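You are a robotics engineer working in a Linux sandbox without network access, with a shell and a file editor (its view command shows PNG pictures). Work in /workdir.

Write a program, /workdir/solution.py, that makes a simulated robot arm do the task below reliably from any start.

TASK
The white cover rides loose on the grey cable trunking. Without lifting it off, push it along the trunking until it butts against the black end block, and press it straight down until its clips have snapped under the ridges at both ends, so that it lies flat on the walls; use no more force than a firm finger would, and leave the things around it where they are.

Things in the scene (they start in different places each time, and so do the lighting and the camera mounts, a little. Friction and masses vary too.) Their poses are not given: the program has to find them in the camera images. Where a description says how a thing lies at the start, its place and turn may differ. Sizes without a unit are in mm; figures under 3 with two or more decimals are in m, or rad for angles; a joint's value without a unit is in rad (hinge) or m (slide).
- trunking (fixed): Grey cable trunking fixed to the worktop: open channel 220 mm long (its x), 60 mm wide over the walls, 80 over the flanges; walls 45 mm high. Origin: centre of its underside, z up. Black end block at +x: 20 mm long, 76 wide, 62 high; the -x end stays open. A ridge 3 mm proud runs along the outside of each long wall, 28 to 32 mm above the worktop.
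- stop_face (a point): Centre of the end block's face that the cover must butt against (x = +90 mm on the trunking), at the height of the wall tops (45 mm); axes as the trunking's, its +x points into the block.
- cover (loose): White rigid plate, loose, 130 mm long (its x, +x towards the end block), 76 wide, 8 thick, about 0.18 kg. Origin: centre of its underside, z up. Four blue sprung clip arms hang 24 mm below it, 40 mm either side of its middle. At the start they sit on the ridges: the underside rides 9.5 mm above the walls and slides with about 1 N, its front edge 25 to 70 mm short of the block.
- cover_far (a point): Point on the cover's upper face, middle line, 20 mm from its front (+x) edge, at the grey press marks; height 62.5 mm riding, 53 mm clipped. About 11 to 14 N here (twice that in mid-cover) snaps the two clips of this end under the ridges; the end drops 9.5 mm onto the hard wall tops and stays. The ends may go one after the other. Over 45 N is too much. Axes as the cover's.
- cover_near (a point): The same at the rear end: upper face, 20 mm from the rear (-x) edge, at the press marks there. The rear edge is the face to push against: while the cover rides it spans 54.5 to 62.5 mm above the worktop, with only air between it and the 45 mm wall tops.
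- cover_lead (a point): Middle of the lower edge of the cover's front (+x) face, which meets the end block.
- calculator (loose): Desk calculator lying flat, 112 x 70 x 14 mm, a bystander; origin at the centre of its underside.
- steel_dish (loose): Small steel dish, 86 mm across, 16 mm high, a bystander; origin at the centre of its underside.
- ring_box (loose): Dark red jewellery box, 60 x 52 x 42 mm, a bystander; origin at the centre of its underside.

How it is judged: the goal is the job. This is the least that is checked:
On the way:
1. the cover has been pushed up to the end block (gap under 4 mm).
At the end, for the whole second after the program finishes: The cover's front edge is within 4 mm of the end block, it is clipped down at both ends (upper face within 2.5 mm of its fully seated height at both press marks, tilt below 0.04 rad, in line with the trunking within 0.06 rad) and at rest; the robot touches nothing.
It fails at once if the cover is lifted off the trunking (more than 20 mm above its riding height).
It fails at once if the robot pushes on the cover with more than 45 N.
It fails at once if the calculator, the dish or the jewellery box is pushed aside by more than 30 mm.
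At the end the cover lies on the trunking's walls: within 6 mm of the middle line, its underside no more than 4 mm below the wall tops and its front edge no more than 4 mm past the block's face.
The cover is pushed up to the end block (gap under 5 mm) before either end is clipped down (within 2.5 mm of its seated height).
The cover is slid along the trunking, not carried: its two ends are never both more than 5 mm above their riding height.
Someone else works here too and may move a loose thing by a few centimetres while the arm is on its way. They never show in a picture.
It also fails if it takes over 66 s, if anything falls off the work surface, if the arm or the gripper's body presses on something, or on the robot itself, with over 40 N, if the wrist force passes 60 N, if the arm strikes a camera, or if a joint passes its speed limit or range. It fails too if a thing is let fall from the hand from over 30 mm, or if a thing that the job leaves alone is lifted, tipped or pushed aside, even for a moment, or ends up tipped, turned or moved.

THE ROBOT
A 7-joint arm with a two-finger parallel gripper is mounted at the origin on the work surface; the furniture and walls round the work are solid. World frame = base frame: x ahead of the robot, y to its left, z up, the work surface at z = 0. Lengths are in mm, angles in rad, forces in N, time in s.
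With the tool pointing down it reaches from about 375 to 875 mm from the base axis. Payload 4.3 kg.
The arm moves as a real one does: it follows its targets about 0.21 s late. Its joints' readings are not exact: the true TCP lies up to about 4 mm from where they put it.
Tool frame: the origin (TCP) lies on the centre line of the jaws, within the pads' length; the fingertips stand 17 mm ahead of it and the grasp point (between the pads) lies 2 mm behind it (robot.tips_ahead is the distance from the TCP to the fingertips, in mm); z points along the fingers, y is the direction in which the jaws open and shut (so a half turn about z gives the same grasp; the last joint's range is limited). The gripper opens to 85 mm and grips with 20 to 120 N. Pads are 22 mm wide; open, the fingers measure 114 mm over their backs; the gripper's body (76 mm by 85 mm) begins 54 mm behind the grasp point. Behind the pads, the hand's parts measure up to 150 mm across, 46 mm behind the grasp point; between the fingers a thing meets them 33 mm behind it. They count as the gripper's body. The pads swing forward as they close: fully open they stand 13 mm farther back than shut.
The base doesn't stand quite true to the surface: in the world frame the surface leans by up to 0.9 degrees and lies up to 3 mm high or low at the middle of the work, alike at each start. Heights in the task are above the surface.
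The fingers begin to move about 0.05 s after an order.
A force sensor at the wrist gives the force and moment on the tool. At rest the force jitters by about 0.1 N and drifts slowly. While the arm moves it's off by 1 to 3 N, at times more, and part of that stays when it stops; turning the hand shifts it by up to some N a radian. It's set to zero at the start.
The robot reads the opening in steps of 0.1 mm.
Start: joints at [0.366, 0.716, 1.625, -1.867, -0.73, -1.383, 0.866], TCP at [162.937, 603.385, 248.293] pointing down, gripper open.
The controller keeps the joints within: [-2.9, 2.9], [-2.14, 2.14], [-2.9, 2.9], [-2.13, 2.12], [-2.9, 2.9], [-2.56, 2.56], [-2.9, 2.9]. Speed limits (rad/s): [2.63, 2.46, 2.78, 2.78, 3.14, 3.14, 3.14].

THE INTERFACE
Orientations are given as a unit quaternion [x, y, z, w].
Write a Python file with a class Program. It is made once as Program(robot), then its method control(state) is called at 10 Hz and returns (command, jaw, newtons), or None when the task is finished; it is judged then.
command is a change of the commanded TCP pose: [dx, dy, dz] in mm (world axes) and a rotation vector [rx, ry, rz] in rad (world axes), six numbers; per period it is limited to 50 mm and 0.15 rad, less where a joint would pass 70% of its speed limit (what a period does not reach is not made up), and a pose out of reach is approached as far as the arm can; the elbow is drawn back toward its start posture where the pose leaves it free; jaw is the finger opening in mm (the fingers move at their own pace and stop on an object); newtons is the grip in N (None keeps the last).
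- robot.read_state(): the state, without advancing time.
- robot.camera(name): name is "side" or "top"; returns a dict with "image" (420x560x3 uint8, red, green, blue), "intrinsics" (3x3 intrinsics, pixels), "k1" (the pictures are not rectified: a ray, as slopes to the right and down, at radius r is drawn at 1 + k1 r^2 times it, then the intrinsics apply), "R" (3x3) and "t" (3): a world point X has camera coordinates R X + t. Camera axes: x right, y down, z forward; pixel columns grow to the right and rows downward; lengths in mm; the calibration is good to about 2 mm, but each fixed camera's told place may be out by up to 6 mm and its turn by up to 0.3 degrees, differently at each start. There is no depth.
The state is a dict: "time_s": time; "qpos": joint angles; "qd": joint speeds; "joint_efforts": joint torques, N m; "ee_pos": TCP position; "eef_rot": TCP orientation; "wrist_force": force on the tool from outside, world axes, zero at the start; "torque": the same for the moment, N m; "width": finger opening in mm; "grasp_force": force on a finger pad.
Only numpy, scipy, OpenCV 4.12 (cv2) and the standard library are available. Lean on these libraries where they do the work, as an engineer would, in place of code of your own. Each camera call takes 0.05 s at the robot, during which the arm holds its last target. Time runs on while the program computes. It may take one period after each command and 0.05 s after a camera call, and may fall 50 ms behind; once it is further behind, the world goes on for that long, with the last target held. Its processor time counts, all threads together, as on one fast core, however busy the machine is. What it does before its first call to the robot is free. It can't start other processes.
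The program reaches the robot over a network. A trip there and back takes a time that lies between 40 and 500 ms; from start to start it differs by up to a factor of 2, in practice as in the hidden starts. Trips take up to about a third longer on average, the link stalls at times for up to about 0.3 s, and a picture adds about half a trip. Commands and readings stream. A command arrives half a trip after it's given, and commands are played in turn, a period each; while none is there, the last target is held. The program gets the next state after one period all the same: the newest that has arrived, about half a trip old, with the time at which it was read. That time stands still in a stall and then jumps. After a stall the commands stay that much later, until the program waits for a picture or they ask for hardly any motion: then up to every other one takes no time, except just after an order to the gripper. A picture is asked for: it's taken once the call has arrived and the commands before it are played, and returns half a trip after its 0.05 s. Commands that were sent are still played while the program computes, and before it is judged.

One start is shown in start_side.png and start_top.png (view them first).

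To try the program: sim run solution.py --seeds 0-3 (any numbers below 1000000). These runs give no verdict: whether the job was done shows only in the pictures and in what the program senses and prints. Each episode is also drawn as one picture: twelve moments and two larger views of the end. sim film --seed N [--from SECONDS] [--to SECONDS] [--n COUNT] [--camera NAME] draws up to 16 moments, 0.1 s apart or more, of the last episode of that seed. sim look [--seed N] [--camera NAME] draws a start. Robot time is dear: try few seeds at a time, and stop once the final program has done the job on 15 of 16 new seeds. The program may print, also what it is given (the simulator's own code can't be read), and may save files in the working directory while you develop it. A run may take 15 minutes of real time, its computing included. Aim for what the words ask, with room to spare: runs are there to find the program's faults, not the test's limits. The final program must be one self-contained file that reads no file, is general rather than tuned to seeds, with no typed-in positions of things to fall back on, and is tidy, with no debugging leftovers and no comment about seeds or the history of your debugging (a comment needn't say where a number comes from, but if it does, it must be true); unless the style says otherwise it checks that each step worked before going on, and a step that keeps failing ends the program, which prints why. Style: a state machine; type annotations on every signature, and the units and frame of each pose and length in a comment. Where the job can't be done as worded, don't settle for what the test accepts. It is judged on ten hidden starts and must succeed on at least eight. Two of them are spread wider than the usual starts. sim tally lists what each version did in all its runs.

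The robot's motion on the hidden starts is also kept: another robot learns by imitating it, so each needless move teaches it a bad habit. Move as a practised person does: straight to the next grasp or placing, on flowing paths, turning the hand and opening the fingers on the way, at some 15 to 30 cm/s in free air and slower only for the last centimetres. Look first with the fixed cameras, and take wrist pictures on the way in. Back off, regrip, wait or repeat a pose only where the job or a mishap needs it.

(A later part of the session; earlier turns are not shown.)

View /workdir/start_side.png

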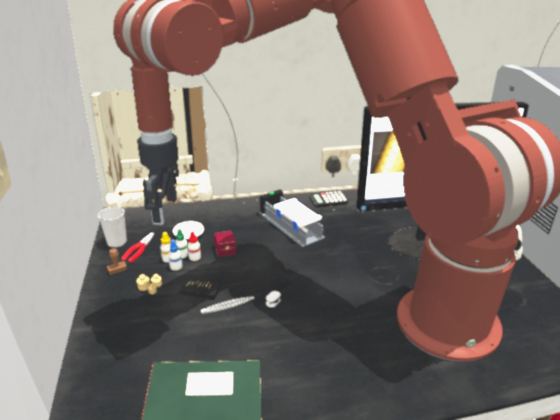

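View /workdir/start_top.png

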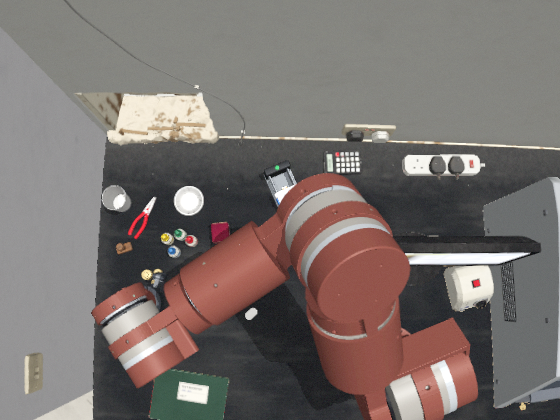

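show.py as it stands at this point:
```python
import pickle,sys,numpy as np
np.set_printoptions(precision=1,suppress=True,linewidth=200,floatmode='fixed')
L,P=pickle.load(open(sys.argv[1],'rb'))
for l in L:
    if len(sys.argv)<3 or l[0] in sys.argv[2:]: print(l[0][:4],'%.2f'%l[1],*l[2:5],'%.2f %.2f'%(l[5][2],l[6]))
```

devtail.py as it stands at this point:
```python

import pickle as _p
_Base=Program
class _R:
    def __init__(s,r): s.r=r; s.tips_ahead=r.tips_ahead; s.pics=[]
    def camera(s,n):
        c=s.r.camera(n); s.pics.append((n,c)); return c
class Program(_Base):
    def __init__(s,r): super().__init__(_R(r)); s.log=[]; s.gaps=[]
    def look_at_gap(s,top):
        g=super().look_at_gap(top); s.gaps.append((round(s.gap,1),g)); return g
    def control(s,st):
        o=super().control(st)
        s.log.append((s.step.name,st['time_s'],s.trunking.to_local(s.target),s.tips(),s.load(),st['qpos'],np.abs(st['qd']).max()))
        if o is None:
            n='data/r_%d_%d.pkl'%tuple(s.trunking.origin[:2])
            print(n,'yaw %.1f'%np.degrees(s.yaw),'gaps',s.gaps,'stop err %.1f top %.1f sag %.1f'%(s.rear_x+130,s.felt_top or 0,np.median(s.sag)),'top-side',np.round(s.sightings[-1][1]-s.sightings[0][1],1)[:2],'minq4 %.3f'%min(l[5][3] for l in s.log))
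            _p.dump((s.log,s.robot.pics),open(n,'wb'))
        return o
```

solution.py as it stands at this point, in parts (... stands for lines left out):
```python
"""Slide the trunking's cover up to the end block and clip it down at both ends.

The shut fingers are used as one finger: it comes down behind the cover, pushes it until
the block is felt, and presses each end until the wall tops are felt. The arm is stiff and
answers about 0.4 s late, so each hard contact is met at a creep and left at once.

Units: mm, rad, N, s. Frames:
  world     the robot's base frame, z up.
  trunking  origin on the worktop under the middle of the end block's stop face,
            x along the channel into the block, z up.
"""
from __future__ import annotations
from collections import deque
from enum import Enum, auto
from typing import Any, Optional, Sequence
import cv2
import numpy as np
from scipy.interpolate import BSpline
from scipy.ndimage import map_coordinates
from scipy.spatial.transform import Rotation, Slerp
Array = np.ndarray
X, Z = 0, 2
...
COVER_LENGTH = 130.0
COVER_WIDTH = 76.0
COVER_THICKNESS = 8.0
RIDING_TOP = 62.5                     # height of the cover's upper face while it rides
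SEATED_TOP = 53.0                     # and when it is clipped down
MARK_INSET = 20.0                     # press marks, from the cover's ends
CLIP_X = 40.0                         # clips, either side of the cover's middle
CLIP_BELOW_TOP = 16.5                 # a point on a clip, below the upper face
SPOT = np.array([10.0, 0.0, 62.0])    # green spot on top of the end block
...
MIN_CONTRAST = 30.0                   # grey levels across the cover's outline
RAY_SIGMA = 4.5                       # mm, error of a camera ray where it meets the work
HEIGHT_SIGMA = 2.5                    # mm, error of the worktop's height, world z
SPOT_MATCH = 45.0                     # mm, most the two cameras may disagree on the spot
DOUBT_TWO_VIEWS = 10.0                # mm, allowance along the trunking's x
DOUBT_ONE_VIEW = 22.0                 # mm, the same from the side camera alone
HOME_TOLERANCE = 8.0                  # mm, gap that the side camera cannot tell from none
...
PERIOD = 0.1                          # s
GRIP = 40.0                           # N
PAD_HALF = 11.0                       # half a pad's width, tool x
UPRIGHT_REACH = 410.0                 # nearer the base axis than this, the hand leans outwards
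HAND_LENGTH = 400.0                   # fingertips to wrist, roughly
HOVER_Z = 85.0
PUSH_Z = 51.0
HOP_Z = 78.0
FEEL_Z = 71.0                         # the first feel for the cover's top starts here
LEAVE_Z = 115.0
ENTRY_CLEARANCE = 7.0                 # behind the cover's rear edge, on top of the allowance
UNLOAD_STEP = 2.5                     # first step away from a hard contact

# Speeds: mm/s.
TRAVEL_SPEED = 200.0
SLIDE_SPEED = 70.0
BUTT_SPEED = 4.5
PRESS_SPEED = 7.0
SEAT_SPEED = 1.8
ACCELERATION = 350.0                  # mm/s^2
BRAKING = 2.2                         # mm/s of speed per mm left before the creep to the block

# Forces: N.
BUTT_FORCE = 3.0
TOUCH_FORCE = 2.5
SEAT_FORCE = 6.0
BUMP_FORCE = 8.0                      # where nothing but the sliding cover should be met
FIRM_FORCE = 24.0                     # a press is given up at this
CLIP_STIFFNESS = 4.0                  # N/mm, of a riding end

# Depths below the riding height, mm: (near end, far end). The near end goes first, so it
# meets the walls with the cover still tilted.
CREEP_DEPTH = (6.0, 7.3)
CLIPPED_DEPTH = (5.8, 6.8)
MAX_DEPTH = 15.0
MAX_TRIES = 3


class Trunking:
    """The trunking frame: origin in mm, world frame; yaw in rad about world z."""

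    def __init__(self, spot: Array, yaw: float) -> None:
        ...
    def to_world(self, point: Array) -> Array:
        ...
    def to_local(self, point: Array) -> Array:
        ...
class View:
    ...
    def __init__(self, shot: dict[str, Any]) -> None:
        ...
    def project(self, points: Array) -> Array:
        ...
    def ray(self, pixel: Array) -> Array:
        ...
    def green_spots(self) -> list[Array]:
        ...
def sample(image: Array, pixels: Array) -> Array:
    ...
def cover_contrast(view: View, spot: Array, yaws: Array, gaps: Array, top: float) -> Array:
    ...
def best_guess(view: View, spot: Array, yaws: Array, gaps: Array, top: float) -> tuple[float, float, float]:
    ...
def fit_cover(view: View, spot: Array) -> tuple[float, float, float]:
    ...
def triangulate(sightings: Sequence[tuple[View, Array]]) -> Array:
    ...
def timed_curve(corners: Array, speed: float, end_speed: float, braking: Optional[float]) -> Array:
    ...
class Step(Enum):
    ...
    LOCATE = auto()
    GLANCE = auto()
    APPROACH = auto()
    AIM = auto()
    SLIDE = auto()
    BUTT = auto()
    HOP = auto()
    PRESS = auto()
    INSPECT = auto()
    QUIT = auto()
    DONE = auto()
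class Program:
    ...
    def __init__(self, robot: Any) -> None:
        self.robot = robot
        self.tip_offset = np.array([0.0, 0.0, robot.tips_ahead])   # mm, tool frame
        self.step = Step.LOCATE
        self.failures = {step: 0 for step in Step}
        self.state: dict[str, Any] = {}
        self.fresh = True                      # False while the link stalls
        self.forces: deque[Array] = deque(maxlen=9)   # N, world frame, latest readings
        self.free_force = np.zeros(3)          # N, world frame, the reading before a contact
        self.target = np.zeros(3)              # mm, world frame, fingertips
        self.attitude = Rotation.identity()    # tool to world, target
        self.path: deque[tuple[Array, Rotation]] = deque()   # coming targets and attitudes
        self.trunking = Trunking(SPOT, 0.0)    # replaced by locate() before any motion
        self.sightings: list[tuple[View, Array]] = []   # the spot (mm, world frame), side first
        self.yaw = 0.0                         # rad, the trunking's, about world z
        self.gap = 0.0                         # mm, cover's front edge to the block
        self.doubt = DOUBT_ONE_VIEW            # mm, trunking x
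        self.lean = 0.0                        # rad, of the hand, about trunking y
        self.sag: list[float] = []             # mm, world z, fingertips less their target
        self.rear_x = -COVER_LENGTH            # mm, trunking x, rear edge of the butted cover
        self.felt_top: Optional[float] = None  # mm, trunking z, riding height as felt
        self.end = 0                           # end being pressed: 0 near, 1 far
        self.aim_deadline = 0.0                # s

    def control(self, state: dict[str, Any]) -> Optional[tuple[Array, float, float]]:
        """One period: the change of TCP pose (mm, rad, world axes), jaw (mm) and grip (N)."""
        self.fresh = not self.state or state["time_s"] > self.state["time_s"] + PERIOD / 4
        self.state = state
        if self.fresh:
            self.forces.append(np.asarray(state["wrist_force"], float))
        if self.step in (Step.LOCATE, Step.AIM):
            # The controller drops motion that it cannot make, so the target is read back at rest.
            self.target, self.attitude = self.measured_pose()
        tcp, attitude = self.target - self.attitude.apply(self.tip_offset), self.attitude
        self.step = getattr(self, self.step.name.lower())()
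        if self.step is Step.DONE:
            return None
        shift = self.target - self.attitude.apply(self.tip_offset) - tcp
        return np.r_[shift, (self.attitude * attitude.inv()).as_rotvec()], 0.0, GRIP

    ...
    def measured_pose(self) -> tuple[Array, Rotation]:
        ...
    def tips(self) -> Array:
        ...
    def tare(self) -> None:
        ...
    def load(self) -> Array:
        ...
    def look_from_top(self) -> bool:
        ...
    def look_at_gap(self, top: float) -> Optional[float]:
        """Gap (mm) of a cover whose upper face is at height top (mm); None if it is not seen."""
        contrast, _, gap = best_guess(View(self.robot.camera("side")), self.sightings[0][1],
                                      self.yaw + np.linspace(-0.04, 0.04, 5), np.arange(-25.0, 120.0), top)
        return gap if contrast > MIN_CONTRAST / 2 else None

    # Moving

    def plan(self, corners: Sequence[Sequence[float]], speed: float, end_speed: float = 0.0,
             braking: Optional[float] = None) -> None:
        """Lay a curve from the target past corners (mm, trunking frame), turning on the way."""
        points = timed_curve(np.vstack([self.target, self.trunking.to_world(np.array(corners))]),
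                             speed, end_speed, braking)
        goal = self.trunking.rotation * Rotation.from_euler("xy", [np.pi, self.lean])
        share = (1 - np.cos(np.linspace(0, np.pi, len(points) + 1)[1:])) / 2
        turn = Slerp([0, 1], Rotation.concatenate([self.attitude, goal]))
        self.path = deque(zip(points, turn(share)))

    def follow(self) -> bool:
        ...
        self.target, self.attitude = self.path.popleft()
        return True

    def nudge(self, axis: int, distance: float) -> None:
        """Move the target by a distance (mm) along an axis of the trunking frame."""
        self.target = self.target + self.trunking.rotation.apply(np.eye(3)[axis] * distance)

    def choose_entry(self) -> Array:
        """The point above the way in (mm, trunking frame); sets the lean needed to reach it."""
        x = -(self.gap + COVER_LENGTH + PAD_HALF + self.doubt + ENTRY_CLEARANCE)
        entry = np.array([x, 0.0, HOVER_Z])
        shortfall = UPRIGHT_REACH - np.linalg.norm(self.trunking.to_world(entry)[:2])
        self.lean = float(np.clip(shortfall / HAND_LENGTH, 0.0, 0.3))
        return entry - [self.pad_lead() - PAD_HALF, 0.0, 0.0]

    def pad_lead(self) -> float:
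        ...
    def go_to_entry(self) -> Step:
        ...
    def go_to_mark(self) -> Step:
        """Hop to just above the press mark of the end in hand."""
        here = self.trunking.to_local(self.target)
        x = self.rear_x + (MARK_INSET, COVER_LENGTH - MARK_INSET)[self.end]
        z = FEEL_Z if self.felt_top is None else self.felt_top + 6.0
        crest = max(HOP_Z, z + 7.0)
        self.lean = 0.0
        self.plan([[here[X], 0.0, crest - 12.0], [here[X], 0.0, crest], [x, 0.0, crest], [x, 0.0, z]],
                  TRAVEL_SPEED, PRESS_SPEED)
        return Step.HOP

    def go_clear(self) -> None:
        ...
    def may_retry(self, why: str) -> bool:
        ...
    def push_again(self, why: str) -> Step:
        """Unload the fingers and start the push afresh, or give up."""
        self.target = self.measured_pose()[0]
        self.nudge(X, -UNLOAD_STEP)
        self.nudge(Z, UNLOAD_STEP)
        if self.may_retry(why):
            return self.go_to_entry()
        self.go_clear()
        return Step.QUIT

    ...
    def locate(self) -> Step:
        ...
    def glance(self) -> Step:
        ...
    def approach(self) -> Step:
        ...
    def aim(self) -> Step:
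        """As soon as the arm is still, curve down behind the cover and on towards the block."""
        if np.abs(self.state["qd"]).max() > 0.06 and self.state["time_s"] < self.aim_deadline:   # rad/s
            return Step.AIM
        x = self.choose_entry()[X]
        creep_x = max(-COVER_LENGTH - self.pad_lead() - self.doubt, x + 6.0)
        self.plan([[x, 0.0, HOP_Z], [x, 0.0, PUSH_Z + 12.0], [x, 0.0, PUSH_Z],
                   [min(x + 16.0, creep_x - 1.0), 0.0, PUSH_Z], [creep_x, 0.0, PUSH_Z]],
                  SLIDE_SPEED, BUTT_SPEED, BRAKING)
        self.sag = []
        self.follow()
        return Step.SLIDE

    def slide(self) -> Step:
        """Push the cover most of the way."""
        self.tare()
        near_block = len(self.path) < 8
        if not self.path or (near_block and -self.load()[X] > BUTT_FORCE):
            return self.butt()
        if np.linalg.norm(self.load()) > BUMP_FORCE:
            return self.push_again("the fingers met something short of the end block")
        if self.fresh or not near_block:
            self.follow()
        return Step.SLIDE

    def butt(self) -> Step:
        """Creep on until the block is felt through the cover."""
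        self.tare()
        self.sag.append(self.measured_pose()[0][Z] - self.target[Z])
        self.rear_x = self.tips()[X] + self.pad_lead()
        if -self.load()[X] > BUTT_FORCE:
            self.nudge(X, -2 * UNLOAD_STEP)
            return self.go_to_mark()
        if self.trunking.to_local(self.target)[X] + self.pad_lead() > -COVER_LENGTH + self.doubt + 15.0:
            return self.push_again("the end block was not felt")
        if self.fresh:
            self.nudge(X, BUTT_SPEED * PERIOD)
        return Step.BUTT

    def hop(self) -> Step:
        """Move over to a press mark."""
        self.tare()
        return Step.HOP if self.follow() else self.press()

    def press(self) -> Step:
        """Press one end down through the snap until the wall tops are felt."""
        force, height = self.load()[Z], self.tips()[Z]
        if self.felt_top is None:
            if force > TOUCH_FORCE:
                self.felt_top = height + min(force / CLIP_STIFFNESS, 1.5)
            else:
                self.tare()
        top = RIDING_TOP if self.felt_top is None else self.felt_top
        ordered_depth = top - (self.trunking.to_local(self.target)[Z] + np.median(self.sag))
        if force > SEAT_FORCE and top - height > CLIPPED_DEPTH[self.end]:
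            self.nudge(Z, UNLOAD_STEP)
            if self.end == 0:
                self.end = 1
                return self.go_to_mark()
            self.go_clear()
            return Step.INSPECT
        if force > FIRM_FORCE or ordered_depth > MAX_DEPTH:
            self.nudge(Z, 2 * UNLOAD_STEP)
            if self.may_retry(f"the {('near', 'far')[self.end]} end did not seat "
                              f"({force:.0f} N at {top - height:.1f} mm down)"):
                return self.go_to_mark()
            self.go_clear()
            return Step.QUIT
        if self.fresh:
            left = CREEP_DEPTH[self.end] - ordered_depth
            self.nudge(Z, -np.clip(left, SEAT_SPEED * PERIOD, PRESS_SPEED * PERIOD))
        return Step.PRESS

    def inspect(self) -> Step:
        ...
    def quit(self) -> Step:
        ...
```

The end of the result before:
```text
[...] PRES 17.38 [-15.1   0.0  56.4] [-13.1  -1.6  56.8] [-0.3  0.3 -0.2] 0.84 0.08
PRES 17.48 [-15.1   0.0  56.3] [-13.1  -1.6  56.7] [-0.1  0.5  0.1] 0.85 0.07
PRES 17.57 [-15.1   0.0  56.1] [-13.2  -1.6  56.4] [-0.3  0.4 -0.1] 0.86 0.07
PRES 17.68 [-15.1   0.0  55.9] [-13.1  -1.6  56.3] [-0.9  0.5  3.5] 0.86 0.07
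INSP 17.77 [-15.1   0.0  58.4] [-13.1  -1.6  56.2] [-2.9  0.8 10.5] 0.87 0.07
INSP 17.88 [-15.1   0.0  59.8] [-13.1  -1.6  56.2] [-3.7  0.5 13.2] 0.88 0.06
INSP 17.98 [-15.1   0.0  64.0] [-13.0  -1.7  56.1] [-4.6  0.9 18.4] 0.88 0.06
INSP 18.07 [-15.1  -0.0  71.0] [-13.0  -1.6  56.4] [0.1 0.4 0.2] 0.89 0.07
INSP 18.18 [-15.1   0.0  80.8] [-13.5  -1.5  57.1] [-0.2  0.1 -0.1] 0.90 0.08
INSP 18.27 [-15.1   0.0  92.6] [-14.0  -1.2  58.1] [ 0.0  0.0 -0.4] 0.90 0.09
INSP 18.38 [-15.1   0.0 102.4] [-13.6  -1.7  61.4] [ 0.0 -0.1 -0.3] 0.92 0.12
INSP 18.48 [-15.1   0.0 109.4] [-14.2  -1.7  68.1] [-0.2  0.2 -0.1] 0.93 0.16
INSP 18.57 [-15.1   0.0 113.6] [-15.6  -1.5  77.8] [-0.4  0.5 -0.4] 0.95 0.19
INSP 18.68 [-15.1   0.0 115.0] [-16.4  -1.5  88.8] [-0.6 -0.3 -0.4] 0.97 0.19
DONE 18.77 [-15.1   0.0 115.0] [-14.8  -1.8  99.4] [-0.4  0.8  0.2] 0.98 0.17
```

```bash
cd /workdir; python3 - <<'E'
s=open('solution.py').read()
def rep(a,b):
    global s
    assert s.count(a)==1,a
    s=s.replace(a,b)
rep("        self.sag: list[float] = []             # mm, world z, fingertips less their target\n",
    "        self.slips: deque[Array] = deque(maxlen=15)   # mm, trunking frame, fingertips less target\n")
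rep('''    def choose_entry(self)''','''    def creep(self, axis: int, distance: float) -> None:
        """A nudge towards a contact, held back while the link stalls."""
        if self.fresh:
            self.slips.append(self.tips() - self.trunking.to_local(self.target))
            self.nudge(axis, distance)

    def unload(self, axis: int, distance: float) -> None:
        """A nudge off a contact; the creep before it shows where the target truly is on the other axes."""
        if self.slips:
            slip = np.median(self.slips, axis=0)
            slip[axis] = 0.0
            self.reckoning_error = self.trunking.rotation.apply(slip)
            self.target = self.target + self.reckoning_error
            self.slips.clear()
        self.nudge(axis, distance)

    def choose_entry(self)''')
rep('''            self.reckoning_error = self.trunking.rotation.apply(slip)
            self.target = self.target + self.reckoning_error
''','''            self.reckon(self.target + self.trunking.rotation.apply(slip), self.attitude)
''')
rep('''    def plan(self,''','''    def reckon(self, tips: Array, attitude: Rotation) -> None:
        """Take a fingertip pose (mm, world frame) as the one the controller holds; moves nothing."""
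        self.target, self.attitude = self.sent = tips, attitude

    def plan(self,''')
rep('''            self.target, self.attitude = self.measured_pose()
        tcp, attitude = self.target - self.attitude.apply(self.tip_offset), self.attitude
''','''            self.reckon(*self.measured_pose())
''')
rep('''        shift = self.target - self.attitude.apply(self.tip_offset) - tcp
''','''        (tips, attitude), self.sent = self.sent, (self.target, self.attitude)
        shift = self.target - tips - self.attitude.apply(self.tip_offset) + attitude.apply(self.tip_offset)
''')
rep('''        self.path: deque''','''        self.sent = (self.target, self.attitude)      # the two as last commanded
        self.path: deque''')
rep("        self.sag = []\n","        self.slips.clear()\n")
rep("        self.sag.append(self.measured_pose()[0][Z] - self.target[Z])\n","")
rep('''        self.rear_x = self.tips()[X] + self.pad_lead()
        if -self.load()[X] > BUTT_FORCE:
            self.nudge(X, -2 * UNLOAD_STEP)
''','''        if -self.load()[X] > BUTT_FORCE:
            self.rear_x = self.tips()[X] + self.pad_lead()
            self.unload(X, -2 * UNLOAD_STEP)
''')
rep('''        if self.fresh:
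            self.nudge(X, BUTT_SPEED * PERIOD)
''','''        self.creep(X, BUTT_SPEED * PERIOD)
''')
rep('''        self.tare()
        return Step.HOP if''','''        return Step.HOP if''')
rep('''        force, height = self.load()[Z], self.tips()[Z]
        if self.felt_top is None:
            if force > TOUCH_FORCE:
                self.felt_top = height + min(force / CLIP_STIFFNESS, 1.5)
            else:
                self.tare()
''','''        if self.felt_top is None:
            self.tare()
        force, height = self.load()[Z], self.tips()[Z]
        if self.felt_top is None and force > TOUCH_FORCE:
            self.felt_top = height + min(force / CLIP_STIFFNESS, 1.5)
''')
rep("top - (self.trunking.to_local(self.target)[Z] + np.median(self.sag))","top - self.trunking.to_local(self.target)[Z]")
rep('''            self.nudge(Z, UNLOAD_STEP)
            if self.end''','''            self.unload(Z, UNLOAD_STEP)
            if self.end''')
rep("self.nudge(Z, 2 * UNLOAD_STEP)","self.unload(Z, 2 * UNLOAD_STEP)")
rep('''        if self.fresh:
            left = CREEP_DEPTH[self.end] - ordered_depth
            self.nudge(Z, -np.clip(left, SEAT_SPEED * PERIOD, PRESS_SPEED * PERIOD))
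''','''        left = CREEP_DEPTH[self.end] - ordered_depth
        self.creep(Z, -np.clip(left, SEAT_SPEED * PERIOD, PRESS_SPEED * PERIOD))
''')
rep('''        self.plan([[here[X], 0.0, crest - 12.0], [here[X], 0.0, crest], [x, 0.0, crest], [x, 0.0, z]],
                  TRAVEL_SPEED, PRESS_SPEED)
''','''        if self.step in (Step.SLIDE, Step.BUTT):
            # Draw back before rising, or the pads would drag the rear edge up with them.
            rise = [[here[X] - BACK_OFF, here[1], height] for height in (here[Z], crest)]
        else:
            rise = [[here[X], here[1], crest]]
        self.plan(rise + [[x, 0.0, crest], [x, 0.0, z]], HOP_SPEED, PRESS_SPEED)
''')
rep("SLIDE_SPEED = 70.0\n","HOP_SPEED = 140.0\nSLIDE_SPEED = 70.0\n")
rep("\n# Speeds","BACK_OFF = 6.0                        # farther back from the rear edge, while rising\n\n# Speeds")
s=s.replace("slips","offsets").replace("slip","offset")
open('solution.py','w').write(s)
E
sed -i 's/ sag %.1f//; s/,np.median(s.sag))/)/' devtail.py
sed -i "s/^            _p.dump/            print('lean %.2f'%max(l[7] for l in s.log),'peak x %.0f z %.0f'%(max(-l[4][0] for l in s.log),max(l[4][2] for l in s.log)))\n            _p.dump/; s/np.abs(st\['qd'\]).max()))/np.abs(st['qd']).max(),s.lean))/" devtail.py
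cat solution.py devtail.py > dev.py; for s in 8 14 15 38; do sim run dev.py --seeds $s; done; python3 show.py $(ls -t data/r_*|head -1)
```

```text
seed 8: ran (20.56 s)
  peaks (forces smoothed over 0.04 s; joint_speed as a share of its limit): {'wrist_N': 53.3, 'joint_speed': 0.67}
  printed:
    The cover is against the block and clipped down at both ends.
    data/r_447_358.pkl yaw 31.8 gaps [(30.0, 31.0), (31.0, 0.0)] stop err 4.8 top 63.8 top-side [-5.8  7.1] minq4 -2.125
    lean 0.06 peak x 15 z 53
seed 8 drawn, picture: /workdir/pics/film_14_8.png
1 run
seed 14: ran (18.88 s, 0.05 s of it while the program computed)
  peaks (forces smoothed over 0.04 s; joint_speed as a share of its limit): {'wrist_N': 18.65, 'joint_speed': 0.48}
  printed:
    The cover is against the block and clipped down at both ends.
    data/r_574_428.pkl yaw 33.0 gaps [(39.6, 39.0), (39.0, -1.0)] stop err 1.0 top 66.0 top-side [-2.9  4.9] minq4 -2.124
    lean 0.00 peak x 18 z 15
seed 14 drawn, picture: /workdir/pics/film_15_14.png
1 run
seed 15: ran (18.8 s, 0.06 s of it while the program computed)
  peaks (forces smoothed over 0.04 s; joint_speed as a share of its limit): {'wrist_N': 12.89, 'joint_speed': 0.43}
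  printed:
    The cover is against the block and clipped down at both ends.
    data/r_539_436.pkl yaw 10.0 gaps [(40.0, 41.0), (41.0, -1.0)] stop err 1.9 top 66.2 top-side [6.  3.3] minq4 -2.123
    lean 0.00 peak x 10 z 12
seed 15 drawn, picture: /workdir/pics/film_16_15.png
1 run
seed 38: ran (17.27 s, 0.06 s of it while the program computed)
  peaks (forces smoothed over 0.04 s; joint_speed as a share of its limit): {'wrist_N': 47.66, 'joint_speed': 0.66}
  printed:
    The cover is against the block and clipped down at both ends.
    data/r_514_276.pkl yaw 27.0 gaps [(27.2, 26.0), (26.0, 0.0)] stop err -7.2 top 63.6 top-side [ 3.3 13.9] minq4 -2.125
    lean 0.03 peak x 13 z 44
seed 38 drawn, picture: /workdir/pics/film_17_38.png
1 run
APPR 0.00 [-165.0  448.1  230.4] [-164.9  450.3  230.9] [0.0 0.0 0.0] 1.62 0.00
APPR 0.44 [-165.2  443.7  229.3] [-164.9  450.3  230.9] [-0.0 -0.0 -0.0] 1.62 0.00
APPR 0.54 [-165.6  435.5  227.3] [-164.9  450.3  230.9] [-0.2  0.2 -0.1] 1.62 0.00
APPR 0.64 [-166.1  424.0  224.5] [-164.6  450.0  231.0] [0.1 0.3 0.0] 1.62 0.03
APPR 0.74 [-166.8  409.3  220.9] [-164.0  448.3  230.8] [0.2 0.5 0.3] 1.63 0.12
APPR 0.84 [-167.6  391.4  216.5] [-165.3  442.2  229.0] [-0.1  1.0 -0.1] 1.63 0.23
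APPR 0.94 [-168.5  372.4  211.7] [-166.1  431.6  226.5] [0.1 0.6 0.2] 1.64 0.30
APPR 1.04 [-169.4  353.3  206.8] [-166.3  418.5  223.6] [-0.2  0.2  0.1] 1.65 0.35
APPR 1.14 [-170.2  334.4  201.8] [-166.5  403.0  220.1] [ 0.8  0.9 -0.5] 1.66 0.41
APPR 1.24 [-171.1  315.4  196.8] [-167.1  385.4  215.7] [0.7 1.2 0.1] 1.68 0.44
APPR 1.34 [-172.0  296.5  191.7] [-168.6  367.3  210.7] [ 1.1 -0.5  1.1] 1.68 0.51
APPR 1.44 [-172.8  277.5  186.4] [-172.8  351.8  204.5] [ 0.2  0.9 -0.3] 1.65 0.80
APPR 1.54 [-173.7  258.7  181.1] [-175.1  332.1  196.4] [-1.1  0.4 -0.9] 1.54 1.53
APPR 1.64 [-174.6  239.8  175.7] [-172.7  309.0  191.2] [-0.4  0.2 -0.7] 1.36 1.84
APPR 1.74 [-175.4  221.0  170.1] [-171.0  289.2  188.9] [ 0.0 -0.4 -0.0] 1.19 1.72
APPR 1.84 [-176.3  202.2  164.4] [-171.9  272.4  185.4] [0.7 0.2 0.8] 1.02 1.52
APPR 1.94 [-177.1  183.5  158.6] [-173.9  255.7  179.9] [ 0.1  0.5 -0.0] 0.88 1.38
APPR 2.04 [-178.0  164.8  152.6] [-175.4  237.7  173.9] [-0.6  0.5 -0.1] 0.75 1.26
APPR 2.14 [-178.8  146.2  146.4] [-176.2  219.1  168.8] [-0.2  0.0  0.1] 0.63 1.15
APPR 2.24 [-179.7  127.6  140.0] [-176.6  200.7  164.3] [ 0.2  0.5 -0.1] 0.52 1.05
APPR 2.34 [-180.5  109.1  133.4] [-177.4  182.3  158.9] [-0.2  0.9 -0.5] 0.42 0.96
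APPR 2.44 [-181.4   90.8  126.5] [-178.5  163.8  152.6] [ 0.5  0.2 -0.6] 0.33 0.88
APPR 2.54 [-182.2   72.5  119.3] [-179.6  145.3  146.1] [ 0.5 -0.4 -0.8] 0.24 0.80
APPR 2.64 [-183.0   54.4  111.8] [-180.7  126.9  139.5] [-0.3 -0.4  0.3] 0.17 0.72
APPR 2.74 [-183.8   37.5  104.2] [-181.7  108.6  132.8] [0.3 0.3 1.1] 0.10 0.64
APPR 2.84 [-184.4   23.8   97.7] [-182.8   90.4  125.7] [-0.4 -0.1 -0.2] 0.04 0.56
APPR 2.94 [-184.9   13.3   92.3] [-183.8   72.5  118.3] [ 0.5 -0.1  0.6] -0.01 0.48
APPR 3.04 [-185.3    5.9   88.3] [-185.1   56.6  110.8] [-0.0 -0.7 -0.1] -0.06 0.43
APPR 3.14 [-185.5    1.5   85.9] [-186.2   41.8  103.6] [ 0.2  0.1 -0.2] -0.09 0.37
APPR 3.24 [-185.5    0.0   85.0] [-187.0   29.0   97.4] [ 0.2 -0.1 -0.1] -0.11 0.29
AIM 3.34 [-185.5    0.0   85.0] [-187.7   19.0   92.2] [ 0.3 -0.8 -0.2] -0.13 0.22
SLID 3.60 [-188.9    5.4   83.9] [-189.7    6.3   85.0] [-0.0 -0.1  0.0] -0.15 0.05
SLID 3.70 [-186.7    2.8   80.2] [-189.2    5.8   84.7] [-0.0 -0.0  0.2] -0.15 0.02
SLID 3.80 [-184.6    0.4   74.3] [-187.5    5.8   84.9] [-0.1  0.1  0.0] -0.15 0.02
SLID 3.90 [-184.3   -0.0   67.6] [-185.9    5.1   84.5] [-0.3  0.3  0.2] -0.15 0.04
SLID 4.00 [-184.3   -0.0   60.7] [-184.2    2.4   82.2] [ 0.4 -0.4  0.3] -0.15 0.09
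SLID 4.10 [-184.0   -0.0   55.1] [-182.6   -1.4   77.7] [-0.2 -0.0  0.1] -0.15 0.14
SLID 4.20 [-181.5   -0.0   52.0] [-181.9   -2.9   71.2] [-0.2  0.0  0.2] -0.15 0.17
SLID 4.30 [-176.0    0.0   51.0] [-181.8   -2.3   64.2] [ 0.0  0.8 -0.1] -0.15 0.16
SLID 4.40 [-170.8    0.0   51.0] [-181.8   -1.8   58.0] [ 0.7  0.4 -0.1] -0.15 0.13
SLID 4.50 [-166.7   -0.0   51.0] [-181.0   -1.7   53.8] [ 0.1  0.1 -0.4] -0.15 0.09
SLID 4.60 [-163.3   -0.0   51.0] [-177.2   -1.5   52.0] [-0.7 -0.1 -0.4] -0.15 0.10
SLID 4.70 [-160.6   -0.0   51.0] [-170.2   -1.5   51.6] [-0.7  0.1  0.5] -0.15 0.12
SLID 4.80 [-158.4   -0.0   51.0] [-163.7   -1.3   51.5] [-0.5 -0.1  0.7] -0.15 0.10
SLID 4.90 [-156.7    0.0   51.0] [-161.2   -0.8   51.2] [-0.7 -0.1  0.8] -0.15 0.07
SLID 5.00 [-155.2   -0.0   51.0] [-159.1   -0.9   50.9] [-0.5  0.1  0.9] -0.15 0.06
SLID 5.10 [-154.1   -0.0   51.0] [-156.9   -1.4   50.8] [-0.5 -0.0  0.0] -0.15 0.05
SLID 5.20 [-153.2   -0.0   51.0] [-155.0   -1.5   50.8] [-0.4  0.2  0.2] -0.15 0.04
SLID 5.30 [-152.4   -0.0   51.0] [-153.3   -1.4   50.8] [0.1 0.2 0.2] -0.15 0.03
SLID 5.40 [-151.8   -0.0   51.0] [-152.0   -1.4   50.8] [0.0 0.0 0.1] -0.15 0.02
SLID 5.50 [-151.3   -0.0   51.0] [-150.9   -1.5   50.8] [ 0.0 -0.2  0.2] -0.15 0.02
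BUTT 5.60 [-150.8   -0.0   51.0] [-150.1   -1.5   50.8] [ 0.1  0.1 -0.2] -0.15 0.02
BUTT 5.70 [-150.4   -0.0   51.0] [-149.4   -1.5   50.8] [ 0.4  0.2 -0.1] -0.15 0.02
BUTT 5.80 [-149.9   -0.0   51.0] [-148.7   -1.5   50.8] [0.2 0.2 0.1] -0.15 0.01
BUTT 5.90 [-149.5   -0.0   51.0] [-148.5   -1.5   50.7] [-2.2  0.2  0.6] -0.15 0.02
HOP 6.00 [-154.5   -1.5   50.8] [-148.5   -1.6   50.6] [-4.9  0.7  0.7] -0.15 0.01
HOP 6.10 [-156.1   -1.5   51.0] [-148.4   -1.6   50.6] [-7.1  0.6  1.0] -0.15 0.01
HOP 6.20 [-158.9   -1.5   53.9] [-148.4   -1.6   50.5] [-7.3  0.5  1.2] -0.15 0.00
HOP 6.30 [-160.4   -1.5   60.8] [-148.4   -1.6   50.5] [-7.0  0.4  1.1] -0.15 0.00
HOP 6.40 [-160.0   -1.5   68.1] [-148.9   -1.7   50.5] [ 1.1  0.1 -1.2] -0.15 0.04
HOP 6.50 [-157.1   -1.4   73.1] [-151.2   -1.6   51.3] [ 1.3 -0.2 -1.1] -0.15 0.09
HOP 6.60 [-150.9   -1.2   76.5] [-154.4   -2.1   55.5] [ 0.7  0.1 -1.8] -0.16 0.15
HOP 6.70 [-140.8   -0.8   78.0] [-155.2   -2.3   62.8] [ 0.7 -0.0 -1.9] -0.16 0.17
HOP 6.80 [-129.7   -0.4   77.6] [-156.6   -1.5   69.4] [ 0.8  0.2 -1.4] -0.17 0.12
HOP 6.90 [-121.8   -0.2   76.0] [-154.7   -0.7   73.4] [-0.1  0.4 -1.4] -0.17 0.13
HOP 7.00 [-117.8   -0.0   73.2] [-145.4    0.2   76.8] [ 1.1 -0.4 -1.2] -0.17 0.25
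HOP 7.10 [-117.2    0.0   71.0] [-132.6    0.8   79.0] [ 0.8  0.4 -0.9] -0.17 0.25
PRES 7.20 [-117.2    0.0   70.3] [-122.9   -0.2   78.1] [1.1 0.2 0.4] -0.17 0.17
PRES 7.30 [-117.2    0.0   69.6] [-118.1   -0.6   74.7] [0.4 0.3 0.0] -0.16 0.10
PRES 7.40 [-117.2    0.0   68.9] [-117.5   -0.4   71.4] [ 0.2 -0.1  0.1] -0.16 0.05
PRES 7.50 [-117.2    0.0   68.2] [-117.9   -0.3   70.0] [-0.1 -0.2  0.3] -0.16 0.02
PRES 7.60 [-117.2    0.0   67.5] [-117.3   -0.3   69.9] [-0.0 -0.2  0.1] -0.16 0.04
PRES 7.70 [-117.2    0.0   66.8] [-115.5   -0.2   69.7] [-0.1 -0.4  0.1] -0.15 0.04
PRES 7.80 [-117.2    0.0   66.1] [-114.6    0.0   69.3] [ 0.1 -0.0  0.2] -0.15 0.02
PRES 7.90 [-117.2    0.0   65.4] [-114.1    0.2   68.5] [ 0.1 -0.1  0.2] -0.15 0.02
PRES 8.00 [-117.2    0.0   64.7] [-113.8    0.1   67.6] [ 0.2 -0.2 -0.1] -0.15 0.02
PRES 8.10 [-117.2    0.0   64.0] [-113.4    0.1   66.8] [0.1 0.1 0.0] -0.15 0.02
PRES 8.20 [-117.2    0.0   63.3] [-113.0    0.1   66.2] [-0.0  0.3 -0.1] -0.15 0.02
PRES 8.30 [-117.2    0.0   62.6] [-112.7    0.1   65.6] [-0.1  0.0  0.0] -0.15 0.02
PRES 8.40 [-117.2    0.0   61.9] [-112.3    0.2   65.0] [-0.1 -0.1 -0.4] -0.15 0.02
PRES 8.50 [-117.2    0.0   61.2] [-112.1    0.2   64.4] [-0.2  0.5 -0.1] -0.15 0.02
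PRES 8.60 [-117.2    0.0   60.5] [-111.9    0.1   63.7] [ 0.0  0.0 -0.2] -0.15 0.02
PRES 8.70 [-117.2    0.0   59.8] [-112.5    0.0   62.9] [0.7 0.4 2.8] -0.15 0.02
PRES 8.80 [-117.2    0.0   59.1] [-113.4   -0.3   62.0] [ 0.3 -0.0  5.6] -0.15 0.02
PRES 8.90 [-117.2    0.0   58.4] [-113.7   -0.4   61.3] [-0.8 -0.8  0.7] -0.15 0.01
PRES 9.00 [-117.2    0.0   57.7] [-113.8   -0.4   60.5] [-0.4 -1.0  4.1] -0.15 0.02
PRES 9.10 [-117.2    0.0   57.5] [-114.0   -0.6   59.7] [-1.0 -1.3  4.8] -0.14 0.02
PRES 9.20 [-117.2    0.0   57.3] [-114.0   -0.5   59.0] [-0.3  0.3  0.2] -0.14 0.02
PRES 9.30 [-117.2    0.0   57.2] [-114.1   -0.4   58.2] [-0.2  0.3 -0.3] -0.14 0.01
PRES 9.40 [-117.2    0.0   57.0] [-114.3   -0.1   57.6] [0.3 0.1 0.1] -0.14 0.01
PRES 9.50 [-117.2    0.0   56.8] [-114.2   -0.1   57.5] [0.1 0.3 0.2] -0.14 0.01
PRES 9.60 [-117.2    0.0   56.6] [-114.2   -0.2   57.4] [-0.1  0.1  0.1] -0.14 0.00
PRES 9.70 [-117.2    0.0   56.4] [-114.1   -0.1   57.2] [-0.1  0.1  0.5] -0.14 0.00
PRES 9.80 [-117.2    0.0   56.3] [-114.2   -0.2   57.0] [0.1 0.1 0.1] -0.14 0.01
PRES 9.90 [-117.2    0.0   56.1] [-114.2   -0.2   56.8] [-0.1 -0.1  0.3] -0.14 0.01
PRES 10.00 [-117.2    0.0   55.9] [-114.2    0.1   56.5] [-0.0 -0.2  1.4] -0.14 0.00
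PRES 10.00 [-117.2    0.0   55.9] [-114.2    0.1   56.5] [-0.0 -0.2  1.4] -0.14 0.00
PRES 10.00 [-117.2    0.0   55.9] [-114.2    0.1   56.5] [-0.0 -0.2  1.4] -0.14 0.00
HOP 10.30 [-114.1   -0.2   58.4] [-114.1    0.0   56.2] [-0.7  0.1  7.0] -0.14 0.00
HOP 10.40 [-114.0   -0.2   59.9] [-114.1    0.0   56.2] [-1.1  0.4  7.9] -0.14 0.00
HOP 10.50 [-112.9   -0.2   64.3] [-114.1   -0.0   56.1] [-1.1  0.2  9.2] -0.14 0.00
HOP 10.60 [-108.9   -0.2   69.6] [-114.1   -0.0   56.1] [-1.2  0.7  9.1] -0.14 0.00
HOP 10.70 [-101.3   -0.1   73.9] [-114.1   -0.0   56.1] [-1.0  0.5  9.1] -0.14 0.00
HOP 10.80 [-89.9  -0.1  76.7] [-114.2    0.1   56.4] [ 0.4 -0.3 -0.0] -0.14 0.04
HOP 10.90 [-77.0  -0.1  77.9] [-116.9    0.4   58.4] [-0.4 -0.4 -0.2] -0.14 0.17
HOP 11.00 [-63.9  -0.1  77.9] [-116.3    1.3   63.2] [-1.0  0.2 -0.5] -0.14 0.17
HOP 11.10 [-50.9  -0.0  77.4] [-106.8    0.9   70.2] [-0.9  0.3 -0.2] -0.14 0.25
HOP 11.20 [-39.9  -0.0  76.2] [-94.1  -0.9  76.2] [-0.5 -0.3  0.2] -0.14 0.28
HOP 11.30 [-32.1  -0.0  74.3] [-80.9  -0.6  79.5] [-0.5 -0.3  0.7] -0.12 0.26
HOP 11.40 [-27.9  -0.0  71.6] [-68.8   0.7  79.3] [-0.4  0.6 -0.2] -0.09 0.32
HOP 11.50 [-27.2  -0.0  69.6] [-57.3   1.0  77.6] [-0.1 -0.4 -0.2] -0.06 0.35
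PRES 11.60 [-27.2  -0.0  68.9] [-46.1   0.6  76.0] [ 0.2 -0.1  0.3] -0.02 0.38
PRES 11.70 [-27.2  -0.0  68.2] [-36.5   0.4  74.6] [ 0.6 -0.2 -0.1] 0.02 0.40
PRES 11.80 [-27.2  -0.0  67.5] [-29.8   0.5  72.8] [0.2 0.2 0.6] 0.06 0.39
PRES 11.90 [-27.2  -0.0  66.8] [-24.3   0.6  71.1] [0.5 0.2 0.4] 0.09 0.36
PRES 12.00 [-27.2  -0.0  66.1] [-23.5   0.4  69.0] [ 0.1 -0.2 -0.1] 0.13 0.33
PRES 12.10 [-27.2  -0.0  65.4] [-25.0   0.0  67.5] [-0.1 -0.2  0.1] 0.16 0.29
PRES 12.20 [-27.2  -0.0  64.7] [-25.1  -0.0  67.0] [ 0.1  0.2 -0.1] 0.19 0.25
PRES 12.30 [-27.2  -0.0  64.0] [-26.1  -0.2  66.7] [-0.0  0.2 -0.0] 0.21 0.23
PRES 12.40 [-27.2  -0.0  63.3] [-27.0  -0.3  66.4] [-0.1  0.2 -0.3] 0.23 0.20
PRES 12.50 [-27.2  -0.0  62.6] [-27.1  -0.0  65.9] [-0.2 -0.4 -0.0] 0.25 0.19
PRES 12.60 [-27.2  -0.0  61.9] [-27.0   0.2  65.2] [ 0.1 -0.0  0.1] 0.27 0.17
PRES 12.70 [-27.2  -0.0  61.2] [-27.1   0.2  64.3] [ 1.5 -0.0  2.9] 0.29 0.15
PRES 12.80 [-27.2  -0.0  60.5] [-27.0   0.1  63.7] [ 1.1 -0.1  4.6] 0.30 0.13
PRES 12.90 [-27.2  -0.0  59.8] [-27.1   0.1  63.0] [-0.1 -0.0 -0.1] 0.31 0.12
PRES 13.00 [-27.2  -0.0  59.1] [-27.5   0.0  62.1] [-0.1  0.0  0.1] 0.32 0.11
PRES 13.10 [-27.2  -0.0  58.4] [-27.6   0.1  61.3] [-0.2  0.0  0.1] 0.34 0.10
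PRES 13.20 [-27.2  -0.0  57.7] [-27.5   0.1  60.7] [-0.1 -0.2  0.3] 0.34 0.09
PRES 13.30 [-27.2  -0.0  57.0] [-27.4   0.1  60.1] [-0.1 -0.1  0.3] 0.35 0.08
PRES 13.40 [-27.2  -0.0  56.3] [-27.3   0.1  59.5] [-0.0 -0.2 -0.1] 0.36 0.08
PRES 13.50 [-27.2  -0.0  56.1] [-27.2   0.1  59.0] [-0.2  0.4  0.0] 0.37 0.07
PRES 13.60 [-27.2  -0.0  55.9] [-27.0   0.0  58.6] [-0.1  0.1 -0.0] 0.37 0.07
PRES 13.70 [-27.2  -0.0  55.7] [-26.8  -0.0  58.3] [-0.0  0.1  0.0] 0.38 0.06
PRES 13.80 [-27.2  -0.0  55.5] [-26.6  -0.0  57.9] [ 0.2 -0.1  0.1] 0.38 0.05
PRES 13.90 [-27.2  -0.0  55.4] [-26.6  -0.0  57.6] [ 0.1 -0.2 -0.1] 0.39 0.05
PRES 14.00 [-27.2  -0.0  55.2] [-26.7   0.0  57.2] [ 0.3 -0.1  0.1] 0.39 0.04
PRES 14.10 [-27.2  -0.0  55.0] [-27.0   0.0  56.5] [0.2 0.1 0.2] 0.40 0.04
PRES 14.20 [-27.2  -0.0  54.8] [-27.2   0.1  55.9] [-0.1  0.1 -0.1] 0.40 0.04
PRES 14.30 [-27.2  -0.0  54.6] [-27.3   0.1  55.5] [-0.0 -0.3  0.0] 0.40 0.04
PRES 14.40 [-27.2  -0.0  54.5] [-27.4   0.1  55.2] [-0.3  0.0 -0.0] 0.41 0.03
PRES 14.50 [-27.2  -0.0  54.3] [-27.3   0.1  55.1] [-0.0 -0.1 -0.0] 0.41 0.03
PRES 14.60 [-27.2  -0.0  54.1] [-27.3   0.1  54.9] [-0.3  0.1  0.7] 0.41 0.03
INSP 14.70 [-27.2   0.1  56.6] [-27.2   0.1  54.9] [-2.9  0.6 10.6] 0.42 0.03
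INSP 14.80 [-27.2   0.1  58.0] [-27.2   0.1  54.8] [-6.3  1.0 22.3] 0.42 0.02
INSP 14.90 [-27.2   0.1  62.4] [-27.2   0.1  54.7] [-9.9  1.7 33.9] 0.42 0.02
INSP 15.00 [-27.2   0.1  69.6] [-27.1   0.2  54.7] [-13.2  -0.4  44.2] 0.42 0.02
INSP 15.10 [-27.2   0.1  79.7] [-26.9   0.3  54.7] [-10.9  -3.5  42.3] 0.43 0.03
INSP 15.20 [-27.2   0.1  91.9] [-26.2   0.9  55.3] [ 0.2 -0.3 -0.3] 0.43 0.05
INSP 15.30 [-27.2   0.1 102.0] [-26.7   0.9  57.7] [-0.1  0.0 -0.8] 0.44 0.14
INSP 15.40 [-27.2   0.1 109.2] [-28.4   0.0  63.8] [-0.2 -1.0 -0.6] 0.44 0.17
INSP 15.50 [-27.2   0.1 113.6] [-30.0   0.3  73.1] [ 0.4 -0.1 -0.6] 0.46 0.21
INSP 15.60 [-27.2   0.1 115.0] [-31.0  -0.0  84.4] [-0.6 -0.3 -0.0] 0.47 0.23
DONE 15.70 [-27.2   0.1 115.0] [-29.0  -0.1  96.2] [-0.6 -0.4 -0.3] 0.48 0.20
```

```bash
cd /workdir; cat > pl.py <<'E'
import pickle,sys,numpy as np
for f in sys.argv[1:]:
    L,P=pickle.load(open(f,'rb')); print(f); top=None; out=[];k=0
    for i,l in enumerate(L):
        if l[0]=='PRESS' or any(m[0]=='PRESS' for m in L[max(i-5,0):i]):
            if top is None and l[4][2]>2.5: top=l[3][2]+min(l[4][2]/4,1.5)
            if top and top-l[3][2]>-2: out.append('%.1f:%.0f'%(top-l[3][2],abs(l[4][2])))
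        elif out: print('   ',' '.join(out)); out=[]
E
python3 pl.py data/r_*
```

```text
data/r_447_358.pkl
    0.8:3 1.4:5 2.1:8 2.8:3 3.7:4 4.3:0 5.1:0 5.7:0 6.0:0 6.2:0 6.4:0 6.5:0 6.7:0 6.9:0 7.1:1 7.3:3 7.4:6 7.5:8 7.6:11 7.7:13 7.8:14 7.8:13
    -1.9:0 -1.0:2 -0.2:4 0.4:0 1.2:0 2.0:0 2.7:0 3.3:0 3.8:0 4.3:0 4.7:0 5.1:0 5.4:0 5.7:0 6.4:0 7.1:0 7.7:0 8.0:0 8.0:0 8.3:6 8.4:17 8.5:26 8.5:34 8.6:44 8.6:53
data/r_509_393.pkl
    0.7:3 1.5:5 2.1:8 2.9:4 3.7:0 4.6:0 5.3:1 5.8:0 6.1:0 6.3:0 6.4:0 6.6:0 6.8:0 7.0:0 7.2:3 7.4:4 7.4:6 7.6:9 7.7:8 7.7:6 7.7:3
    -1.3:0 -0.5:4 0.2:5 0.8:0 1.8:0 2.5:0 3.2:0 3.8:1 4.5:0 5.2:0 5.9:0 6.6:0 7.1:0 7.4:0 7.6:0 7.8:0 7.9:1 8.2:0 8.3:0 8.5:7 8.5:10 8.5:14 8.2:0 7.3:0
data/r_513_362.pkl
    0.6:3 1.2:5 1.8:7 2.3:9 2.8:4 3.2:0 3.5:0 3.9:0 4.6:0 5.6:0 6.2:0 6.5:0 6.6:0 6.8:0 7.0:0 7.1:2 7.2:4 7.4:7 7.6:11 7.7:12 7.8:11 7.8:6
    -1.8:0 -1.0:3 -0.2:5 0.6:0 1.5:0 2.2:0 2.8:0 3.5:0 4.1:0 4.9:0 5.5:0 6.2:0 6.8:0 7.2:0 7.4:0 7.5:0 7.7:0 7.9:0 8.1:3 8.1:11 8.2:13 8.2:18 8.0:0 7.3:0
data/r_514_276.pkl
    0.7:3 1.6:6 2.3:1 3.1:4 3.9:5 4.6:0 5.4:0 5.9:0 6.1:0 6.2:0 6.3:0 6.6:0 6.8:0 7.0:1 7.0:1 7.0:1 7.3:7 7.4:8 7.5:9 7.5:9 7.5:9
    -1.6:0 -0.7:3 -0.1:5 0.5:0 1.4:0 2.3:0 2.9:0 3.5:0 4.0:0 4.5:0 4.9:0 5.3:0 5.6:0 5.9:0 6.4:0 7.1:0 7.7:0 8.1:0 8.3:0 8.5:0 8.6:1 8.7:11 8.8:22 8.8:34 8.9:44 8.9:42
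data/r_539_436.pkl
    1.2:5 1.9:8 2.6:1 3.4:5 4.2:0 5.0:0 5.6:0 6.0:0 6.2:1 6.3:0 6.4:0 6.7:0 6.9:0 7.0:0 7.3:1 7.4:4 7.5:6 7.6:9 7.7:10 7.5:3 7.0:0
    -1.8:0 -1.2:0 -0.6:3 0.0:5 0.7:0 1.7:0 2.6:0 3.3:0 3.8:0 4.5:0 5.2:0 5.9:0 6.6:0 7.2:0 7.5:0 7.6:0 7.7:0 8.0:0 8.2:0 8.4:0 8.6:0 8.7:7 8.7:9 8.7:12 8.3:0 7.1:0
data/r_574_428.pkl
    1.0:4 1.7:7 2.3:10 3.1:6 3.9:0 4.8:1 5.4:1 5.9:1 6.1:0 6.3:0 6.4:0 6.6:0 6.8:0 7.0:0 7.2:2 7.3:5 7.4:7 7.5:9 7.7:11 7.4:3 6.9:0
    -1.9:0 -1.2:0 -0.7:3 -0.1:5 0.5:0 1.5:0 2.4:0 3.1:0 3.7:0 4.3:0 5.0:0 5.8:0 6.5:0 7.1:0 7.4:0 7.6:0 7.7:0 7.9:0 8.1:0 8.3:0 8.5:4 8.5:8 8.5:12 8.6:15 8.4:0 7.3:0
```

```bash
cd /workdir; python3 - <<'E'
s=open('solution.py').read()
def rep(a,b):
    global s
    assert s.count(a)==1,a
    s=s.replace(a,b)
rep('''the block is felt, and presses each end until the wall tops are felt. The arm is stiff and
answers about 0.4 s late, so each hard contact is met at a creep and left at once.
''','''the block is felt, and presses each end until it snaps and drops away onto the walls. The
arm is stiff and answers about 0.4 s late, so the block is met at a creep and left at once,
and a press stops short of the hard wall tops.
''')
rep("PRESS_SPEED = 7.0\nSEAT_SPEED = 1.8","PRESS_SPEED = 6.5\nSEAT_SPEED = 1.5")
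rep("TOUCH_FORCE = 2.5\nSEAT_FORCE = 6.0\n","TOUCH_FORCE = 2.0\nSEAT_FORCE = 6.0                      # past the snap, this much means the wall tops\n")
rep("ENTRY_CLEARANCE = 7.0 ","ENTRY_CLEARANCE = 10.0")
rep('''# Depths below the riding height, mm: (near end, far end). The near end goes first, so it
# meets the walls with the cover still tilted.
CREEP_DEPTH = (6.0, 7.3)
CLIPPED_DEPTH = (5.8, 6.8)
MAX_DEPTH = 15.0
''','''# Depths of the fingertips below the riding height: mm.
CLIPPED_DEPTH = 5.0                   # the clips are past the ridges
MAX_DEPTH = 12.0

''')
rep('''snap until the wall tops are felt."""
        if self.felt_top is None:
            self.tare()
        force, height = self.load()[Z], self.tips()[Z]
''','''snap, until it has dropped away or lies on the walls."""
        height = self.tips()[Z]
        if self.felt_top is None or height > self.felt_top + 3.0:
            self.tare()
        force = self.load()[Z]
''')
rep('''        if force > SEAT_FORCE and top - height > CLIPPED_DEPTH[self.end]:
''','''        past_ridges = self.felt_top is not None and top - height > CLIPPED_DEPTH
        if past_ridges and (force < TOUCH_FORCE or force > SEAT_FORCE):
''')
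rep("CREEP_DEPTH[self.end] -","CLIPPED_DEPTH -")
open('solution.py','w').write(s)
E
mkdir -p old; mv data/r_* old; cat solution.py devtail.py > dev.py; sim run dev.py --seeds 8;  sim run dev.py --seeds 38; sim run dev.py --seeds 100-103; python3 pl.py data/r_*
```

```text
seed 8: ran (18.85 s)
  peaks (forces smoothed over 0.04 s; joint_speed as a share of its limit): {'wrist_N': 9.82, 'joint_speed': 0.67}
  printed:
    The cover is against the block and clipped down at both ends.
    data/r_447_358.pkl yaw 31.8 gaps [(30.0, 31.0), (31.0, 0.0)] stop err 4.8 top 63.8 top-side [-5.8  7.1] minq4 -2.126
    lean 0.07 peak x 9 z 8
seed 8 drawn, picture: /workdir/pics/film_18_8.png
1 run
seed 38: ran (15.77 s, 0.06 s of it while the program computed)
  peaks (forces smoothed over 0.04 s; joint_speed as a share of its limit): {'wrist_N': 26.61, 'joint_speed': 0.66}
  printed:
    The cover is against the block and clipped down at both ends.
    data/r_514_276.pkl yaw 27.0 gaps [(27.2, 26.0), (26.0, -7.0)] stop err -7.2 top 63.5 top-side [ 3.3 13.9] minq4 -2.125
    lean 0.04 peak x 7 z 26
seed 38 drawn, picture: /workdir/pics/film_19_38.png
1 run
seed 100: ran (17.25 s, 0.07 s of it while the program computed)
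  peaks (forces smoothed over 0.04 s; joint_speed as a share of its limit): {'wrist_N': 9.98, 'joint_speed': 0.49}
  printed:
    The cover is against the block and clipped down at both ends.
    data/r_583_341.pkl yaw 10.5 gaps [(21.4, 21.0), (21.0, -4.0)] stop err 4.7 top 65.2 top-side [  6.5 -12.6] minq4 -2.124
    lean 0.00 peak x 8 z 8
seed 101: ran (16.27 s, 0.07 s of it while the program computed)
  peaks (forces smoothed over 0.04 s; joint_speed as a share of its limit): {'wrist_N': 24.73, 'joint_speed': 0.55}
  printed:
    The cover is against the block and clipped down at both ends.
    data/r_551_453.pkl yaw 26.0 gaps [(55.4, 55.0), (55.0, 0.0)] stop err -0.6 top 66.2 top-side [-10.    1.3] minq4 -2.124
    lean 0.00 peak x 27 z 7
seed 102: ran (17.22 s, 0.07 s of it while the program computed)
  peaks (forces smoothed over 0.04 s; joint_speed as a share of its limit): {'wrist_N': 25.43, 'joint_speed': 0.65}
  printed:
    The cover is against the block and clipped down at both ends.
    data/r_559_357.pkl yaw 25.7 gaps [(61.0, 61.0), (61.0, -7.0)] stop err -3.2 top 64.8 top-side [ 8.4 10.7] minq4 -2.125
    lean 0.00 peak x 19 z 24
seed 103: ran (16.57 s, 0.07 s of it while the program computed)
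  peaks (forces smoothed over 0.04 s; joint_speed as a share of its limit): {'wrist_N': 21.74, 'joint_speed': 0.67}
  printed:
    The cover is against the block and clipped down at both ends.
    data/r_492_357.pkl yaw 33.7 gaps [(29.8, 30.0), (30.0, 1.0)] stop err -4.2 top 64.0 top-side [-1.2  4.8] minq4 -2.125
    lean 0.00 peak x 8 z 22
seed 100 drawn, picture: /workdir/pics/film_23_100.png
seed 101 drawn, picture: /workdir/pics/film_23_101.png
seed 102 drawn, picture: /workdir/pics/film_23_102.png
seed 103 drawn, picture: /workdir/pics/film_23_103.png
4 run
data/r_447_358.pkl
    0.8:3 1.5:6 2.0:8 2.8:3 3.5:4 4.2:0 4.7:0 5.1:0 5.2:0 5.3:0 5.3:0 5.3:0
    -2.0:0 -1.3:2 -0.7:3 -0.1:5 0.6:0 1.4:0 2.1:0 2.7:0 3.2:0 3.6:0 4.1:0 4.5:0 4.8:0 5.0:0 5.3:0 5.5:0 5.7:0 5.5:0
data/r_492_357.pkl
    0.7:3 1.1:4 1.5:6 2.3:1 3.1:5 4.0:0 4.6:0 5.0:0 5.2:0 5.3:0 5.4:0 5.1:0
    -1.6:2 -1.0:3 -0.5:4 -0.1:5 0.2:6 0.5:0 0.9:0 1.9:0 3.3:0 4.3:10 4.6:12 4.7:13 4.7:15 4.9:16 4.9:18 5.1:20 5.2:22 5.3:11 5.3:8 5.2:0
data/r_514_276.pkl
    1.0:4 1.6:6 2.2:9 2.9:4 3.6:4 4.3:0 4.8:0 5.1:0 5.2:0 5.2:0 5.2:0 4.8:0
    -1.9:0 -1.1:2 -0.5:3 0.1:5 0.8:2 1.5:2 2.2:1 2.8:0 3.4:0 3.8:0 4.2:5 4.5:8 4.8:12 5.0:17 5.3:21 5.5:25 5.5:26 5.4:20
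data/r_551_453.pkl
    0.8:3 1.4:5 2.0:7 2.7:3 3.4:4 4.1:5 4.7:0 5.1:0 5.3:0 5.3:0 5.1:0 4.5:0
    -1.7:1 -1.2:2 -0.6:3 -0.0:5 0.7:0 1.7:0 2.5:0 3.0:0 3.6:0 4.1:0 4.7:0 5.1:0 5.2:0 5.3:0 5.1:0 3.9:0
data/r_559_357.pkl
    0.9:3 1.2:5 2.0:8 3.0:4 3.7:4 4.2:0 4.7:0 4.9:0 5.0:0 5.2:0 5.3:0 5.4:0 5.5:0
    -1.7:2 -1.1:3 -0.5:4 0.1:6 0.8:0 1.8:0 2.4:0 3.0:0 3.5:1 4.0:6 4.3:8 4.5:10 4.6:12 4.6:14 4.7:16 4.8:18 4.9:20 5.0:22 5.1:24 5.2:12 5.5:16 5.0:5
data/r_583_341.pkl
    0.9:3 1.5:5 2.0:8 2.7:3 3.5:4 4.3:3 4.8:0 5.1:0 5.2:0 5.2:0 5.1:0 4.4:0
    -1.9:0 -1.3:2 -0.7:3 -0.1:5 0.5:0 1.4:0 2.3:0 2.9:0 3.3:0 3.7:0 4.1:0 4.7:0 5.2:0 5.4:0 5.5:0 5.1:0 3.6:0
```

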